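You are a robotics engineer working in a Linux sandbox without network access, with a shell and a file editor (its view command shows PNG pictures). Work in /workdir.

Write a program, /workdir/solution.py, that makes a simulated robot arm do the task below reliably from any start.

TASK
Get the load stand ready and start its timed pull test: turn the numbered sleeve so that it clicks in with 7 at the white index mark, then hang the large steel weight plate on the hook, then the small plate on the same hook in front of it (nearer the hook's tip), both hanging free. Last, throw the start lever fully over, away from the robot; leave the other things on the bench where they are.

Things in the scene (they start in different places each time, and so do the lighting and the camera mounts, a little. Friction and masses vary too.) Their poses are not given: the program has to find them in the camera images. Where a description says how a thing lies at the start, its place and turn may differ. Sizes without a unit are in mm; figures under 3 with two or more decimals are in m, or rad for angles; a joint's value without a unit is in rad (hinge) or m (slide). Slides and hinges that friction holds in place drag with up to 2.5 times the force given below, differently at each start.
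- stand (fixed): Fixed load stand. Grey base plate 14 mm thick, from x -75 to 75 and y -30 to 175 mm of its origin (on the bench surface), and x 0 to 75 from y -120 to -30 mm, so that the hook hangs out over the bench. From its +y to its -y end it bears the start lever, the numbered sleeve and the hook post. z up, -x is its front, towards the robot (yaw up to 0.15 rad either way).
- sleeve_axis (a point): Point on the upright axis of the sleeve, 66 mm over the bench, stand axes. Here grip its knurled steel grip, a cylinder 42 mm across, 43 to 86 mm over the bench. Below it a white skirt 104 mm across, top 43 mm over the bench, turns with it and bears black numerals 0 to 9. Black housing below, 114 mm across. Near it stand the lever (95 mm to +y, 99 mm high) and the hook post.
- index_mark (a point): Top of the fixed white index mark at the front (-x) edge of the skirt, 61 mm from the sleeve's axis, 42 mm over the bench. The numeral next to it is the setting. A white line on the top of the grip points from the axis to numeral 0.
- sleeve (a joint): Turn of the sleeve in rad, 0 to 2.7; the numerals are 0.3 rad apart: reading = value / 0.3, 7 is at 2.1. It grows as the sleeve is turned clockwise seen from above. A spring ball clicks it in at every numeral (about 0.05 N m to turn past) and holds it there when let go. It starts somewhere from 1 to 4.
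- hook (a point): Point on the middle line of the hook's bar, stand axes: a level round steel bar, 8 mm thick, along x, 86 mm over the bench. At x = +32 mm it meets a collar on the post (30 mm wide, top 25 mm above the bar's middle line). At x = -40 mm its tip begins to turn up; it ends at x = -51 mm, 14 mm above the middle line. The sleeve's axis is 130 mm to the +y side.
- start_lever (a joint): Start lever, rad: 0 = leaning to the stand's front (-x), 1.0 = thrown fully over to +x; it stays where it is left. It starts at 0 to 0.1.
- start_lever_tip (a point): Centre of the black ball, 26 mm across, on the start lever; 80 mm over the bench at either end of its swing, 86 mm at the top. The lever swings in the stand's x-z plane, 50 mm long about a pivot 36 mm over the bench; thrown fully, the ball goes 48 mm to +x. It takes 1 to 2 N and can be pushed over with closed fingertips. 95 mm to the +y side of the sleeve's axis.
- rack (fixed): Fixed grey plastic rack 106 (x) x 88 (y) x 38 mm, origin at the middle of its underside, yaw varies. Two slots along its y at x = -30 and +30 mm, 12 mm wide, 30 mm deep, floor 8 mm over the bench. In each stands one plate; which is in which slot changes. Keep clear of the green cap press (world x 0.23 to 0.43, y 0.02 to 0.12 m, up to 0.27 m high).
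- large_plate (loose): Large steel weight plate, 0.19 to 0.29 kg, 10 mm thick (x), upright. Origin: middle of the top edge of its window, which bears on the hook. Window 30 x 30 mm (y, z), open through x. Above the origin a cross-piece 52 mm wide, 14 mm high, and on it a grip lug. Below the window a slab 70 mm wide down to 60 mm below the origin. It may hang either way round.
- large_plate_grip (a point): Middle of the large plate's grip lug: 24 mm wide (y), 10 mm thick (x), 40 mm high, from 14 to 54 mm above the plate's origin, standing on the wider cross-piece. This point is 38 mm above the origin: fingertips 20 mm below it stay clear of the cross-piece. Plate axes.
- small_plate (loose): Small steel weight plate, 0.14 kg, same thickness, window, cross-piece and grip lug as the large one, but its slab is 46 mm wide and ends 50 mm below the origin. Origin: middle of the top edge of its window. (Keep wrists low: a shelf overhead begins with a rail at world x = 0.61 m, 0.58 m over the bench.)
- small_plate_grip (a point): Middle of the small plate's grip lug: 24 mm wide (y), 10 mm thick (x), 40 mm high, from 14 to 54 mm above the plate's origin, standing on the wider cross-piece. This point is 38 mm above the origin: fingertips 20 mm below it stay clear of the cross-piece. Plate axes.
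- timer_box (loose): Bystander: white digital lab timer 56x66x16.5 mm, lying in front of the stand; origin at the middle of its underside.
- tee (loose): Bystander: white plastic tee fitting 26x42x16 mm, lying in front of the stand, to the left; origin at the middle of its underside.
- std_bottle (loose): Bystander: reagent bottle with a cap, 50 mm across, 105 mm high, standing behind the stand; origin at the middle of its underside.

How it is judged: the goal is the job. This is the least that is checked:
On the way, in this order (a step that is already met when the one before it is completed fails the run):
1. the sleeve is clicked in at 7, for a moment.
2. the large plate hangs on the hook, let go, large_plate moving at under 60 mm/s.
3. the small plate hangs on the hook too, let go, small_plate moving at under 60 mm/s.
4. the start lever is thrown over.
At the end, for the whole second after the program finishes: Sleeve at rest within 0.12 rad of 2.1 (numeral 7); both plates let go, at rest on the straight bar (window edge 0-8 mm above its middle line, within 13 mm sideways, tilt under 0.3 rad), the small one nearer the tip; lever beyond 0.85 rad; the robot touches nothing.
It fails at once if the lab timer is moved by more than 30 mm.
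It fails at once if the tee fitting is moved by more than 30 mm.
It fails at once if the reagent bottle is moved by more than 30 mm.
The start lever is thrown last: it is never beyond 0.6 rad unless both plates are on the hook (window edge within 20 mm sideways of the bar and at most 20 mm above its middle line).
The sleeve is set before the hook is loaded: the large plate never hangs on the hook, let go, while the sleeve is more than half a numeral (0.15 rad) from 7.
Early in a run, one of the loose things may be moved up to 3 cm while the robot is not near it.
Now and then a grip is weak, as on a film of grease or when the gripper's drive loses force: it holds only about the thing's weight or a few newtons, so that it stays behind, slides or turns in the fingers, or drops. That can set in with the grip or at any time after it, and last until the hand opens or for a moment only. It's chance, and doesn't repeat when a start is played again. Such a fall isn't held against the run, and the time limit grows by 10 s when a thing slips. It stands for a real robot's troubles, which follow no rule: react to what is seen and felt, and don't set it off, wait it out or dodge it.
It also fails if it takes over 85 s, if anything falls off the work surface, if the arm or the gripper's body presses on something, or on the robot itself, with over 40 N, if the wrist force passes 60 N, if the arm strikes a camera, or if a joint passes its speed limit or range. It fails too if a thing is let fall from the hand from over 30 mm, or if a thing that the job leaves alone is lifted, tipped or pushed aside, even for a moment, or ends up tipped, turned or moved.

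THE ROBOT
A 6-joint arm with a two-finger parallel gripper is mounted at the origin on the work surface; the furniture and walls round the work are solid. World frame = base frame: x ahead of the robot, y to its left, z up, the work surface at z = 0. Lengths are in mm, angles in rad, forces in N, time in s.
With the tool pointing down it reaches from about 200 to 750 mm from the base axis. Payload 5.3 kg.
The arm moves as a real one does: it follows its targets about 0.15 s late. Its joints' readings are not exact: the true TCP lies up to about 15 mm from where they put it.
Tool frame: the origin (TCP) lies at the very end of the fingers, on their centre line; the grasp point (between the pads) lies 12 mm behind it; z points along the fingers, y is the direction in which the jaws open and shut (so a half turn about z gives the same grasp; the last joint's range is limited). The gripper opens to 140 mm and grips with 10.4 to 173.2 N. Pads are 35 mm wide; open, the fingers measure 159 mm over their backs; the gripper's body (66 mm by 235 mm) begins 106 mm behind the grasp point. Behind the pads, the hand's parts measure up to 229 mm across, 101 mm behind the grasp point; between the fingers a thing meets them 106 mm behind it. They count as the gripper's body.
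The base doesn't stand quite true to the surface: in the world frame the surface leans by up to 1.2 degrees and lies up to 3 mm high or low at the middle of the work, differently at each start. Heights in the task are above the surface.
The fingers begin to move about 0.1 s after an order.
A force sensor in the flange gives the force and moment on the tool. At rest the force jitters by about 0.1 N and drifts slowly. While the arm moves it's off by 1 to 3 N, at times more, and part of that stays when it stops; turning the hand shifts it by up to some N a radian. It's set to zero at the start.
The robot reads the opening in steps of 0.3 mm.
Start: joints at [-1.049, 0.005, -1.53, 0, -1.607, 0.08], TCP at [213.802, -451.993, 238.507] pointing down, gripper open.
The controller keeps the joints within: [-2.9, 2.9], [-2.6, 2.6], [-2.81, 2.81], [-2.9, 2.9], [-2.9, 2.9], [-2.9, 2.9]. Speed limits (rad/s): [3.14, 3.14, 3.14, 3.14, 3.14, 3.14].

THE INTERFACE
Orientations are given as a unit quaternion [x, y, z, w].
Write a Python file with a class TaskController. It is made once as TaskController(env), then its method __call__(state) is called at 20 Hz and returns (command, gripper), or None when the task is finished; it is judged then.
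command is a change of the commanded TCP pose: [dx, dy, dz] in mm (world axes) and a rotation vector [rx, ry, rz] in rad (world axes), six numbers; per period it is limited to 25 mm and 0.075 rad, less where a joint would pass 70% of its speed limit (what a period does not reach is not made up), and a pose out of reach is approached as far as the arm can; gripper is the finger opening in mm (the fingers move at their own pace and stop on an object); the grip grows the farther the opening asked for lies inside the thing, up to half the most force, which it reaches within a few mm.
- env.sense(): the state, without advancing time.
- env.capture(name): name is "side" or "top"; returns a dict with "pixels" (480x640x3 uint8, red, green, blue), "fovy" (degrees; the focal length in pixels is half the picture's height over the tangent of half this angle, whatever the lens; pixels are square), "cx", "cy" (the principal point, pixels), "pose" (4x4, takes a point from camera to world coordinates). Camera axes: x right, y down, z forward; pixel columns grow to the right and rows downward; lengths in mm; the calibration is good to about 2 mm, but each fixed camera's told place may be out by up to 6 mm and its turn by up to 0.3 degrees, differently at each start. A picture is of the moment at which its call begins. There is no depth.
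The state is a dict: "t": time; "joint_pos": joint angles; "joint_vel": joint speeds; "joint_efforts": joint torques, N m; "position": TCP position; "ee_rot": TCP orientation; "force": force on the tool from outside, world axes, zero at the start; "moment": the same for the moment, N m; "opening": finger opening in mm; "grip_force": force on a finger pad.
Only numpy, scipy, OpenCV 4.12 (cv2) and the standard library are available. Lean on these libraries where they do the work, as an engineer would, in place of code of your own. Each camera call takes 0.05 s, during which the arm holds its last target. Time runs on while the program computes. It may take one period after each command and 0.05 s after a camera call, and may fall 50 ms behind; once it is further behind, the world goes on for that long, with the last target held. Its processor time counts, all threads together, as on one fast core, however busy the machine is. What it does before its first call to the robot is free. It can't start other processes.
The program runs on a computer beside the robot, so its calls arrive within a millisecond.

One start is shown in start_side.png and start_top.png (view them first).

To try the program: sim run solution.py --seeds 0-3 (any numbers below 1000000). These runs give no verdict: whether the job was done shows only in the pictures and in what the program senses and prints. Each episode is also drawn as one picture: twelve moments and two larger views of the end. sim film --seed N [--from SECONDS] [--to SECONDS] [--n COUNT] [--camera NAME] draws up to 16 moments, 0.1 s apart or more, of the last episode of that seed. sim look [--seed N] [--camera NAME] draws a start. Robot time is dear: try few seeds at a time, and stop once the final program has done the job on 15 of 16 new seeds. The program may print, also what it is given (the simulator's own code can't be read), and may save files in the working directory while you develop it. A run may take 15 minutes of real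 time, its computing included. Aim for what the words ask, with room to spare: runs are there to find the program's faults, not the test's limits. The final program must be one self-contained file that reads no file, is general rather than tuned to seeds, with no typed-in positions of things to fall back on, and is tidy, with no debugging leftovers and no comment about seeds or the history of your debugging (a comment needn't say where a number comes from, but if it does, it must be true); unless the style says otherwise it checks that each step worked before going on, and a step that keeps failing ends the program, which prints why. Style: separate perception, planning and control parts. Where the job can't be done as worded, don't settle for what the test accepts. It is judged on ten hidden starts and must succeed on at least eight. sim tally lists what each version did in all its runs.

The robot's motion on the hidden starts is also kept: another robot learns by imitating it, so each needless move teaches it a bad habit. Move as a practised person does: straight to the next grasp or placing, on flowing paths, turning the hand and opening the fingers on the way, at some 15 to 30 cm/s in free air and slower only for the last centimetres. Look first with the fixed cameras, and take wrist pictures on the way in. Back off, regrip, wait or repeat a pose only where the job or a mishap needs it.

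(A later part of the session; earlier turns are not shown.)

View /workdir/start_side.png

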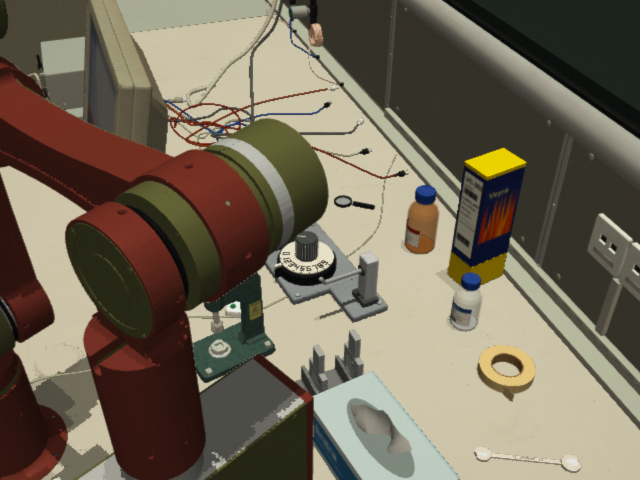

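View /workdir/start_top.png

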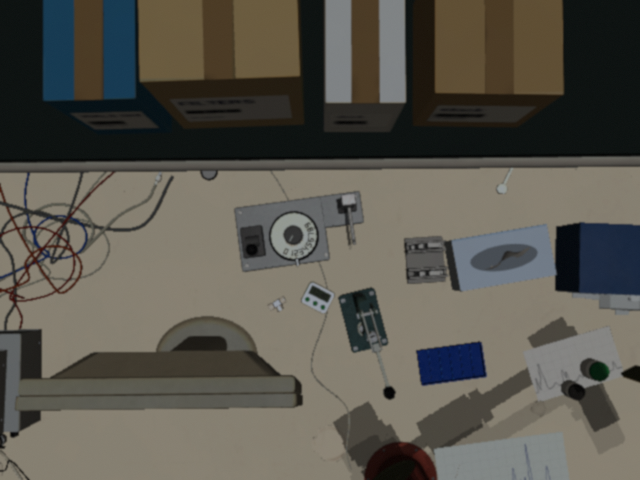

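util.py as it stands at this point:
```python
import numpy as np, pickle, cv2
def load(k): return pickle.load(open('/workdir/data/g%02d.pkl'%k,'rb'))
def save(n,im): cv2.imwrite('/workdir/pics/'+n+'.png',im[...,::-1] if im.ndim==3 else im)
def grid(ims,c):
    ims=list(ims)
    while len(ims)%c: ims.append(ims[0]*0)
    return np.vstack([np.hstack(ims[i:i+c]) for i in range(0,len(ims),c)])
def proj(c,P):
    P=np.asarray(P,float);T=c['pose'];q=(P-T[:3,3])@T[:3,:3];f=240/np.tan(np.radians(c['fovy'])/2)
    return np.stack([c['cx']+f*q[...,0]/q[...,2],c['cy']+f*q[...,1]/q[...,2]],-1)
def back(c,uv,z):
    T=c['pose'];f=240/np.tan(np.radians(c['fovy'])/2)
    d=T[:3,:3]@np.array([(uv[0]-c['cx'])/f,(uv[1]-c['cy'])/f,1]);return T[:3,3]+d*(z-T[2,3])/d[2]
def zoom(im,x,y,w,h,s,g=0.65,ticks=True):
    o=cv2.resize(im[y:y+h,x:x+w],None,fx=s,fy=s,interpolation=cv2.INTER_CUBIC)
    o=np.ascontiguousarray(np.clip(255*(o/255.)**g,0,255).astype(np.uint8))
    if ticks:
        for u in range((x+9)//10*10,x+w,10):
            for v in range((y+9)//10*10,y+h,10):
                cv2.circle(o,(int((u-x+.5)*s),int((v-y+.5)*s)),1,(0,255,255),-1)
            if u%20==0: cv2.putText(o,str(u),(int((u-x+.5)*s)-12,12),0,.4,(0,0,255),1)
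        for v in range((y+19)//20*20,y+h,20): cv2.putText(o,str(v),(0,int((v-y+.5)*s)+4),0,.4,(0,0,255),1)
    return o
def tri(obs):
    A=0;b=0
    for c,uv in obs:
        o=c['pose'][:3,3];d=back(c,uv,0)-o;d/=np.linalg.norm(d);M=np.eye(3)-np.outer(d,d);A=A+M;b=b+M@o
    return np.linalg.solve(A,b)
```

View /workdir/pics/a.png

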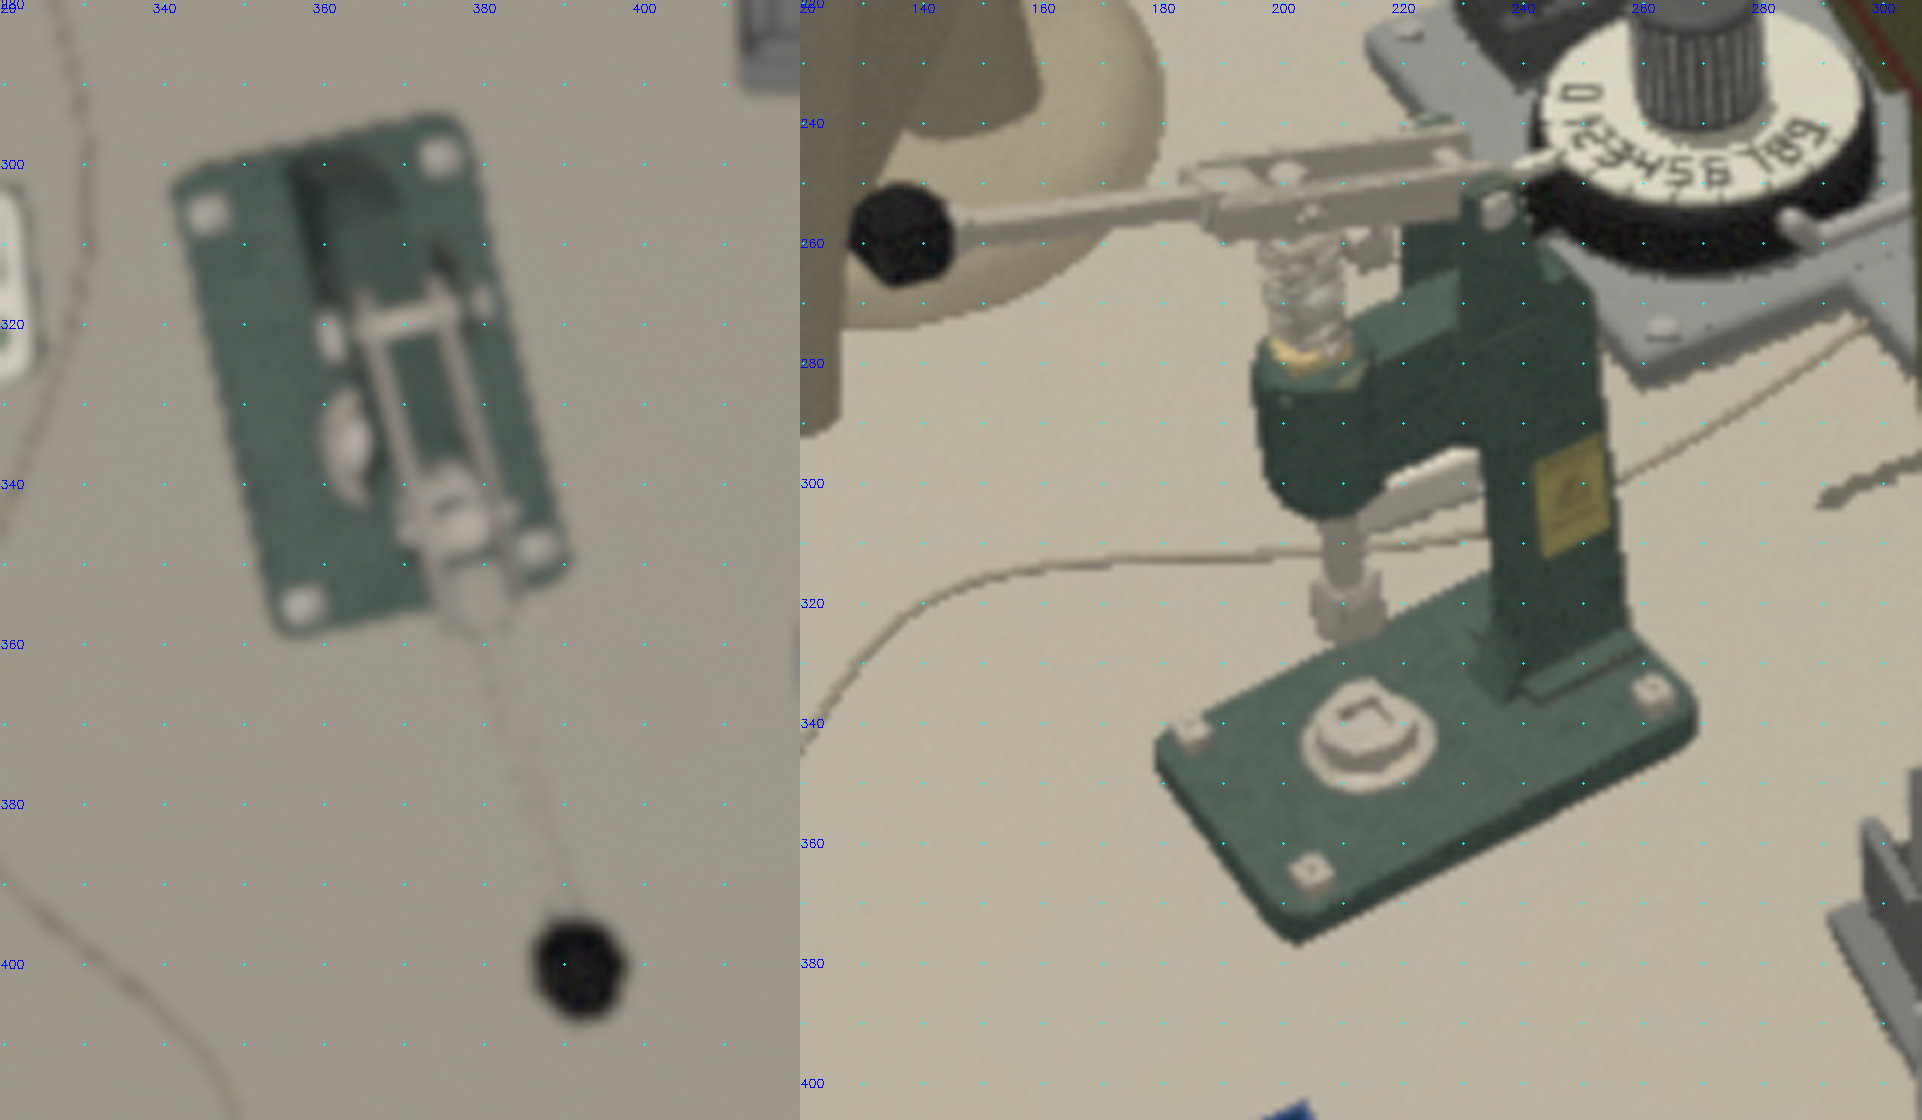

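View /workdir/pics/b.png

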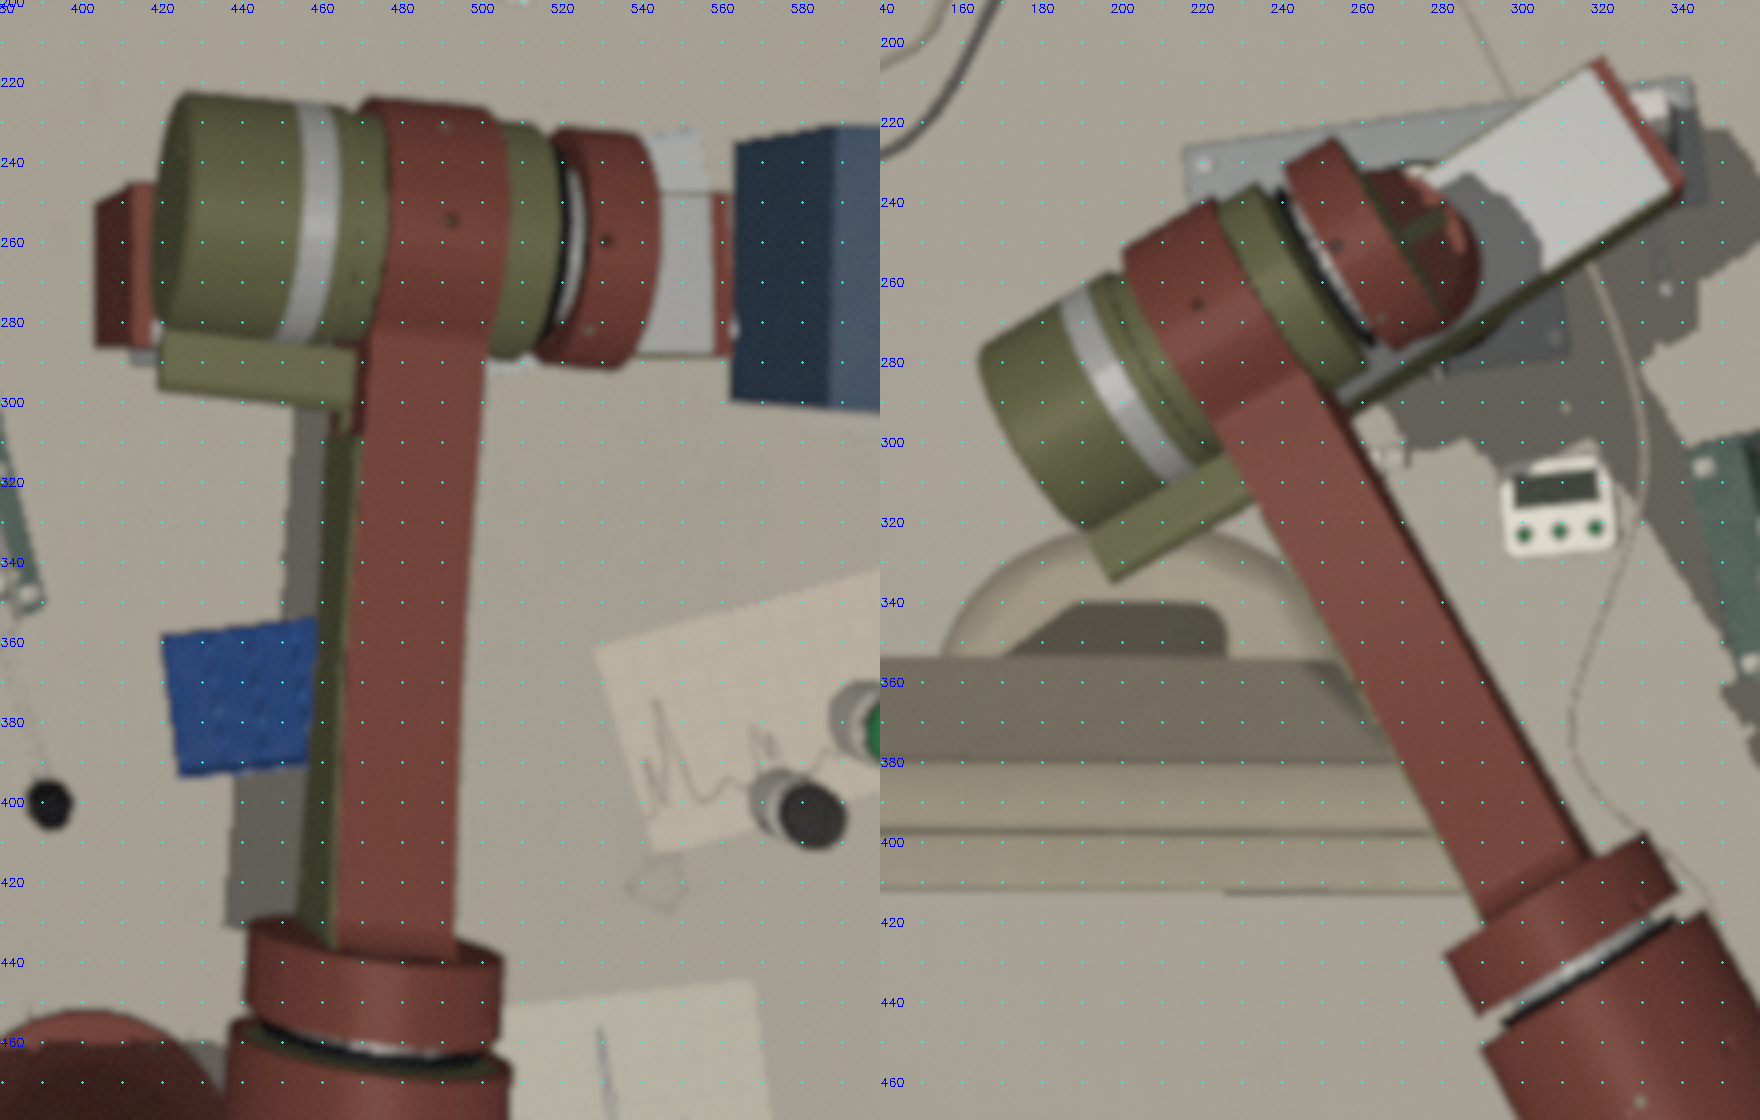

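```bash
cd /workdir; python3 -c "
from util import *
np.set_printoptions(precision=0,suppress=True)
log,ims=pickle.load(open('data/ex1.pkl','rb'))
T=load(0)['top'];S=ims[1][3]
for n,a,b in [('ball',(392,401),(136,258)),('pivot -y',(380,317),(236,254)),('bolt far -y',(374,299),(261,334)),('bolt near -y',(386.5,348),(204.5,364)),('bolt near +y',(357,355),(184.5,341)),('ram top',(376,344),(200,248)),('coltop',(375,311),(252,270)),('tissue corner',(457,247),(307+0,386-0)),('tissue c2',(556,233),(460,453))]:
    p=tri([(T,a),(S,b)]);print(n,p,proj(T,p)-a,proj(S,p)-b)
for uv in [(341,303),(377,294),(391,351),(354,360)]: print('base',back(T,uv,12))
for uv in [(355,298),(366,296)]: print('col foot',back(T,uv,12))
print('bluebox',back(T,(563,235),0),back(T,(562,299),0),[back(T,(587,231),z) for z in (50,100,150,200)])
print('rail',[back(T,(320,168),z) for z in (580,595,610)],back(T,(320,157),610))
print('monitor',[back(T,(300,381),z) for z in (300,350,400)],back(T,(300,412),380))
print('yellow',back(S,(437,257),0),back(S,(453,273),0),back(S,(490,257),0),[back(S,(448,148),z) for z in (180,200,220,240)])
print('amber',back(S,(407,228),0),'bottle',back(S,(418,296),0),'tape',back(S,(500,350),0))
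D=[load(k) for k in range(12)]
# rail from all top views
for d in D:
  c=d['top'];g=c['pixels'][130:200,316:324].mean((1,2));dg=np.diff(g);i=dg[:50].argmax();j=i+3+dg[i+3:i+16].argmax()
  print(c['pose'][[0,2],3],back(c,(320,130.5+i),610),back(c,(320,130.5+j),595))
save('a',zoom(S['pixels'],280,120,300,360,4))
"
```

View /workdir/pics/a.png

```text
ball [245.  50. 255.] [-0.  1.] [ 2. -0.]
pivot -y [395.  67. 200.] [-0.  1.] [ 2. -0.]
bolt far -y [423.  64.  18.] [-0.  2.] [ 2. -0.]
bolt near -y [314.  36.  19.] [-0.  1.] [ 2. -0.]
bolt near +y [298. 102.  17.] [-0.  1.] [ 2. -0.]
ram top [344.  77. 222.] [-0.  2.] [ 2. -0.]
coltop [411.  71. 158.] [ 1. -2.] [-3.  0.]
tissue corner [ 491. -106.   47.] [-6. 23.] [34. -7.]
tissue c2 [ 568. -322.   90.] [-1.  1.] [ 2. -0.]
base [417. 137.  12.]
base [437.  56.  12.]
base [309.  25.  12.]
base [289. 108.  12.]
col foot [428. 106.  12.]
col foot [432.  81.  12.]
bluebox [ 573. -374.    0.] [ 427. -367.    0.] [array([ 579., -408.,   50.]), array([ 575., -386.,  100.]), array([ 571., -364.,  150.]), array([ 567., -343.,  200.])]
rail [array([624., 182., 580.]), array([621., 182., 595.]), array([618., 181., 610.])] [633. 182. 610.]
monitor [array([290., 218., 300.]), array([299., 217., 350.]), array([307., 215., 400.])] [254. 215. 380.]
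yellow [810. 140.  -0.] [813.  85.   0.] [904.  97.   0.] [array([873., 233., 180.]), array([854., 205., 200.]), array([834., 176., 220.]), array([815., 148., 240.])]
amber [803. 248.   0.] bottle [721.  56.  -0.] tape [ 780. -120.    0.]
[ 476. 1403.] [632. 181. 610.] [621. 182. 595.]
[ 498. 1397.] [619. 172. 610.] [606. 172. 595.]
[ 456. 1423.] [630. 162. 610.] [617. 162. 595.]
[ 448. 1415.] [616. 168. 610.] [604. 168. 595.]
[ 493. 1396.] [629. 169. 610.] [617. 170. 595.]
[ 452. 1421.] [611. 161. 610.] [607. 162. 595.]
[ 480. 1427.] [621. 162. 610.] [614. 162. 595.]
[ 463. 1393.] [606. 155. 610.] [597. 155. 595.]
[ 460. 1415.] [616. 170. 610.] [603. 170. 595.]
[ 468. 1420.] [627. 188. 610.] [612. 188. 595.]
[ 483. 1429.] [635. 154. 610.] [623. 154. 595.]
[ 442. 1390.] [616. 181. 610.] [604. 181. 595.]
```

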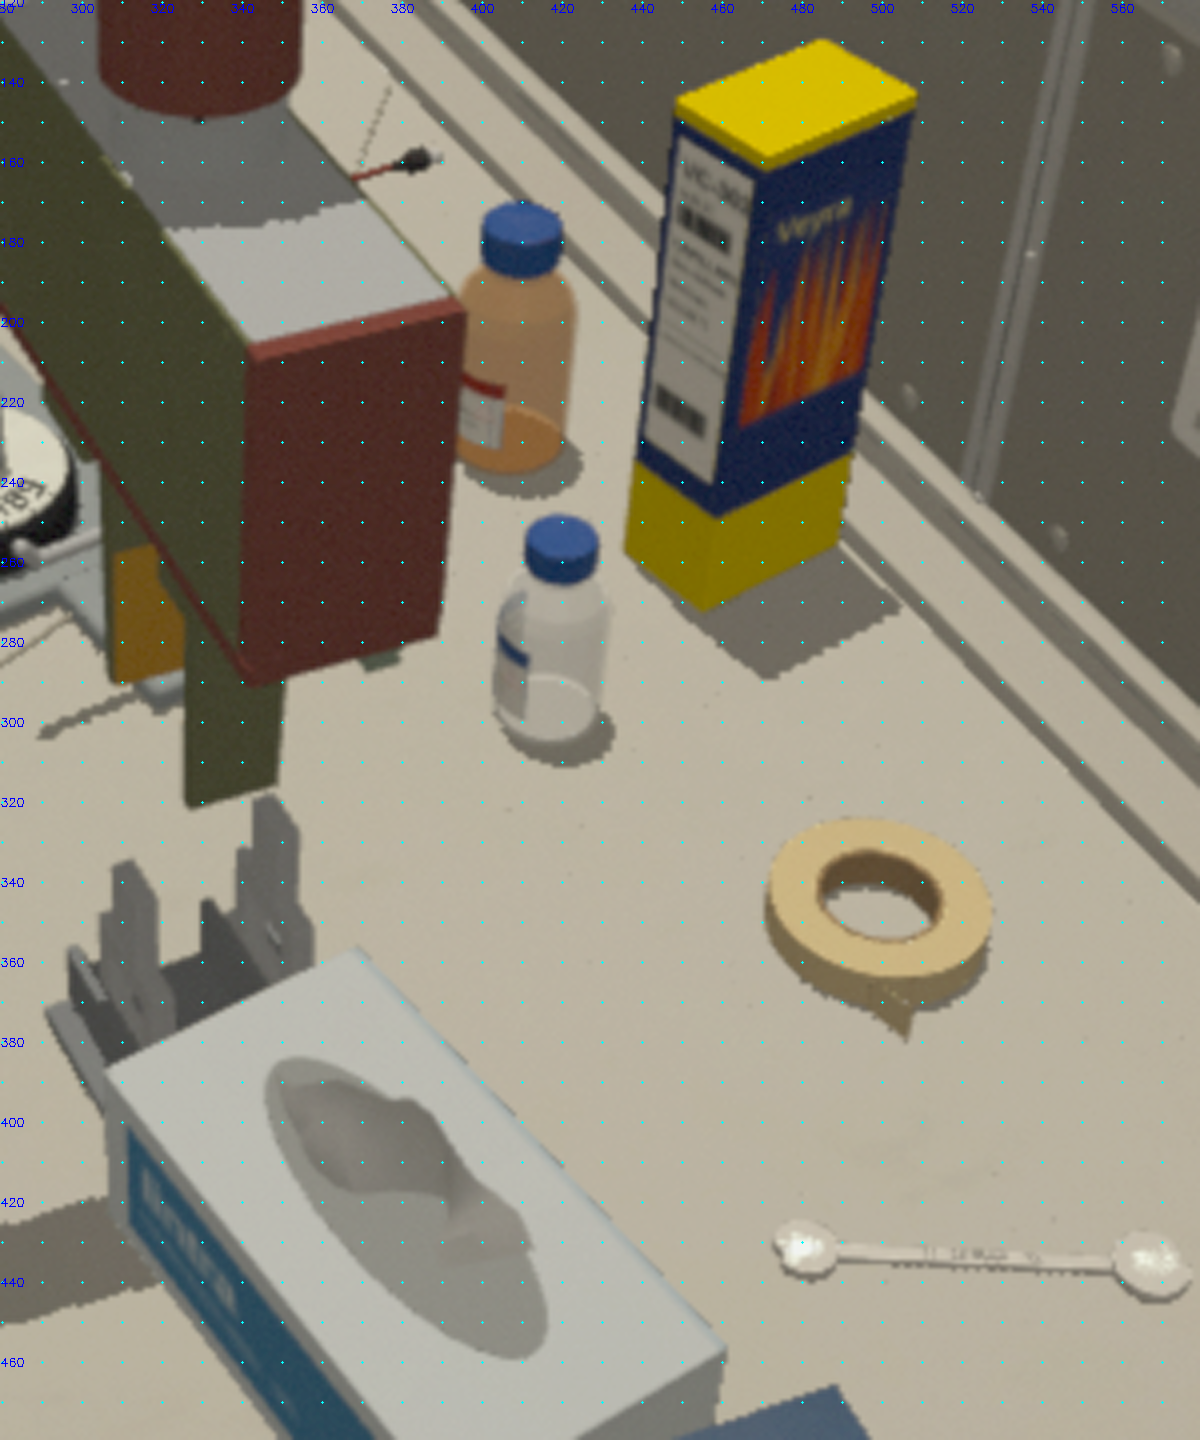

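```bash
cd /workdir; cat > vis.py <<'E'
import cv2
import numpy as np
from scipy.spatial.transform import Rotation

cv2.setNumThreads(1)

# ----------------------------------------------------------------------------------------------
# Geometry
# ----------------------------------------------------------------------------------------------

def pose(position=(0, 0, 0), turn=(0, 0, 0)):
    """4x4 transform from a position and a rotation vector."""
    T = np.eye(4)
    T[:3, :3] = cv2.Rodrigues(np.asarray(turn, float))[0]
    T[:3, 3] = position
    return T


def moved(offset):
    """4x4 transform from six numbers: position and rotation vector."""
    return pose(offset[:3], offset[3:])


def offset_of(T):
    """The six numbers of a transform."""
    return np.r_[T[:3, 3], Rotation.from_matrix(T[:3, :3]).as_rotvec()]


def inverse(T):
    out = np.eye(4)
    out[:3, :3] = T[:3, :3].T
    out[:3, 3] = -T[:3, :3].T @ T[:3, 3]
    return out


def apply(T, points):
    return np.asarray(points, float) @ T[:3, :3].T + T[:3, 3]


def unit(v):
    return v / np.maximum(np.linalg.norm(v, axis=-1, keepdims=True), 1e-9)


class Solid:
    """A box, or a cylinder along its own z, given by its frame and half sizes."""

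    def __init__(self, frame, half, is_round=False):
        self.frame, self.half, self.is_round = frame, np.asarray(half, float), is_round
        self.into = inverse(frame)

    def placed(self, T):
        return Solid(T @ self.frame, self.half, self.is_round)

    def distance(self, points):
        """Signed distance of points from the surface."""
        p = np.abs(apply(self.into, points))
        if self.is_round:
            gap = np.stack([np.hypot(p[..., 0], p[..., 1]), p[..., 2]], -1) - self.half[1:]
        else:
            gap = p - self.half
        return np.linalg.norm(np.maximum(gap, 0), axis=-1) + np.minimum(gap.max(-1), 0)

    def hides(self, eye, points):
        """Which points lie behind the solid, seen from the eye."""
        origin = apply(self.into, eye)
        ray = apply(self.into, points) - origin + 1e-9
        half = self.half - 0.1
        a, b = (-half - origin) / ray, (half - origin) / ray
        enter, leave = np.minimum(a, b).max(1), np.maximum(a, b).min(1)
        if self.is_round:
            square = (ray[:, :2] ** 2).sum(1)
            middle = -ray[:, :2] @ origin[:2] / square
            reach = np.sqrt(np.maximum(middle ** 2 - (origin[:2] @ origin[:2] - half[0] ** 2) / square, 0))
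            enter, leave = np.maximum(enter, middle - reach), np.minimum(leave, middle + reach)
        return (enter < leave) & (enter < 1)

    def edges(self, spacing):
        """Points along the sharp edges, and the edges' directions there."""
        points, along = [], []
        if self.is_round:
            angle = np.linspace(0, 2 * np.pi, int(2 * np.pi * self.half[0] / spacing) + 1, endpoint=False)
            c, s = np.cos(angle), np.sin(angle)
            for end in (-1, 1):
                points.append(np.c_[c, s, np.full_like(c, end)] * self.half)
                along.append(np.c_[-s, c, 0 * c])
        else:
            for axis in range(3):
                steps = self.steps(axis, spacing)
                for corner in ((0, -1, -1), (0, -1, 1), (0, 1, -1), (0, 1, 1)):
                    points.append(np.roll(corner, axis) * self.half + steps * np.eye(3)[axis])
                    along.append(np.tile(np.eye(3)[axis], (len(steps), 1)))
        return apply(self.frame, np.vstack(points)), np.vstack(along) @ self.frame[:3, :3].T

    def flanks(self, eye, spacing):
        """Points along the two outline lines of a cylinder's side, and their direction."""
        towards = apply(self.into, eye)
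        side = unit(np.array([-towards[1], towards[0], 0])) * self.half[0]
        line = self.steps(2, spacing) * [0, 0, 1]
        points = apply(self.frame, np.vstack([line + side, line - side]))
        return points, np.tile(self.frame[:3, 2], (len(points), 1))

    def steps(self, axis, spacing):
        count = max(1, int(2 * self.half[axis] / spacing))
        return ((2 * np.arange(count)[:, None] + 1) / count - 1) * self.half[axis]


def box(x, y, z):
    """Box from its ranges along the three axes."""
    ranges = np.sort(np.array([x, y, z], float))
    return Solid(pose(ranges.mean(1)), np.ptp(ranges, axis=1) / 2)


def rod(start, end, radius):
    """Cylinder from the middles of its two ends."""
    start, end = np.asarray(start, float), np.asarray(end, float)
    axis = unit(end - start)
    tip = unit(np.cross([0, 0, 1], axis)) * np.arccos(axis[2])
    return Solid(pose((start + end) / 2, tip), (radius, radius, np.linalg.norm(end - start) / 2), True)


class Shape:
    """A rigid thing made of solids, with sample points on its outer edges."""

    def __init__(self, solids, spacing=4.0):
        self.solids, self.spacing = solids, spacing
        points, along = [], []
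        for solid in solids:
            p, d = solid.edges(spacing)
            free = np.ones(len(p), bool)
            for other in solids:
                if other is not solid:
                    free &= other.distance(p) > 0.3
            points.append(p[free])
            along.append(d[free])
        self.points, self.along = np.vstack(points), np.vstack(along)

    def placed(self, T):
        return [solid.placed(T) for solid in self.solids]

    def outline(self, T, eye, screens=()):
        """Edge points and directions (own axes) visible from the eye when the thing is at T."""
        own_eye = apply(inverse(T), eye)
        parts = [(self.points, self.along)]
        parts += [s.flanks(own_eye, self.spacing) for s in self.solids if s.is_round]
        points, along = (np.vstack(part) for part in zip(*parts))
        for solid in self.solids:
            seen = ~solid.hides(own_eye, points)
            points, along = points[seen], along[seen]
        for solid in screens:
            seen = ~solid.hides(eye, apply(T, points))
            points, along = points[seen], along[seen]
        return points, along


JOINT_AXES = np.array([[0, 0, 1], [0, 1, 0], [0, -1, 0], [0, 0, 1], [0, -1, 0], [0, 0, 1]], float)
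JOINT_PLACES = np.array([[0, 0, 0], [0, 14.8, 252.1], [0, 0, 397.5], [0, 0, 496.6], [0, -54.8, 0], [0, 0, 0]])
WRIST_TO_TCP = 428.9


def arm_frames(joints):
    """Frames of the six links and of the TCP."""
    frames = [np.eye(4)]
    for place, axis, angle in zip(JOINT_PLACES, JOINT_AXES, joints):
        frames.append(frames[-1] @ pose(place, axis * angle))
    return frames[1:] + [frames[-1] @ pose((0, 0, WRIST_TO_TCP), (0, 0, np.pi))]


def arm_solids(joints):
    links = arm_frames(joints)
    return [rod((0, 0, 0), (0, 0, 400), 70).placed(links[1]),
            rod((0, 0, -90), (0, 0, 250), 55).placed(links[2]),
            rod((0, 0, -250), (0, 0, 0), 42).placed(links[3]),
            rod((0, -75, 0), (0, 95, 0), 48).placed(links[3]),
            rod((0, 0, 0), (0, 0, 195), 42).placed(links[4])]


def hand_shape(opening):
    fingers = [box((-17.5, 17.5), (side * opening / 2, side * (opening / 2 + 9.5)), (-118, 0)) for side in (-1, 1)]
    return Shape([box((-33, 33), (-117.5, 117.5), (-238, -118))] + fingers, spacing=6.0)


def plate_shape(width, depth):
    x = (-5, 5)
    return Shape([box(x, (-12, 12), (14, 54)), box(x, (-26, 26), (0, 14)),
                  box(x, (15, 26), (-30, 0)), box(x, (-26, -15), (-30, 0)),
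                  box(x, (-width / 2, width / 2), (-depth, -30))], spacing=2.5)

SY=70
STAND = Shape([box((-75, 75), (-30, 175), (0, 14)), box((0, 75), (-120, -30), (0, 14)),
               rod((0,SY,14),(0,SY,38),57), rod((0,SY,38),(0,SY,43),52), rod((0,SY,43),(0,SY,86),21),
               rod((-40,SY-130,86),(32,SY-130,86),4), rod((-40,SY-130,86),(-51,SY-130,100),4),
               box((35,65),(SY-145,SY-115),(14,111))])
RACK = Shape([box((-53,53),(-44,44),(0,8))]+[box((c+s*6,c+s*10),(-44,44),(8,38)) for c in (-30,30) for s in (-1,1)],3.0)
E
cat > ov.py <<'E'
from util import *
def overlay(c,items,x,y,w,h,s,g=.65):
    o=zoom(c['pixels'],x,y,w,h,s,g,False)
    for P,col in items:
        for u,v in proj(c,P): cv2.circle(o,(int((u-x+.5)*s*4),int((v-y+.5)*s*4)),5,col,-1,cv2.LINE_AA,2)
    return o
E
python3 -c "
from util import *
np.set_printoptions(precision=1,suppress=True)
from vis import *
d=load(3);T=d['top']
# stand-frame coordinates of some features
o=back(T,(289.3,220),43)
a=back(T,(235,231),14);b=back(T,(322.5,229.5),14);print(o,a,b,a-o,b-o)
def rect(c,o,yaw,z,x0,x1,y0,y1,s):
    X,Y=np.meshgrid(np.arange(x1,x0,-1/s),np.arange(y1,y0,-1/s),indexing='ij')
    P=apply(pose(o,(0,0,yaw)),np.stack([X,Y,0*X+z],-1));uv=proj(c,P).astype(np.float32)
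    im=cv2.remap(c['pixels'],uv[...,0],uv[...,1],cv2.INTER_CUBIC);im=(255*(im/255.)**.6).astype(np.uint8)
    for x in range(x0,x1,10):
        for y in range(y0,y1,10): cv2.circle(im,(int((y1-y)*s),int((x1-x)*s)),2 if x%50==0 and y%50==0 else 1,(255,0,0) if x==0 or y==0 else (0,255,255),-1)
    return im
o[2]=0
save('a',np.vstack([rect(T,o,0.02,z,-100,100,-200,150,4) for z in (14,43)]))
save('b',grid([zoom(load(k)['side']['pixels'],x,y,90,120,8,.8,False) for k,x,y in ((2,355,290),(10,270,260),(1,305,275),(4,325,285),(3,290,285),(8,280,290))],3))
"
```

View /workdir/pics/a.png

View /workdir/pics/b.png

```text
[582.  241.6  43. ] [561. 369.  14.] [561.8 166.7  14. ] [-21.  127.4 -29. ] [-20.2 -74.9 -29. ]
```

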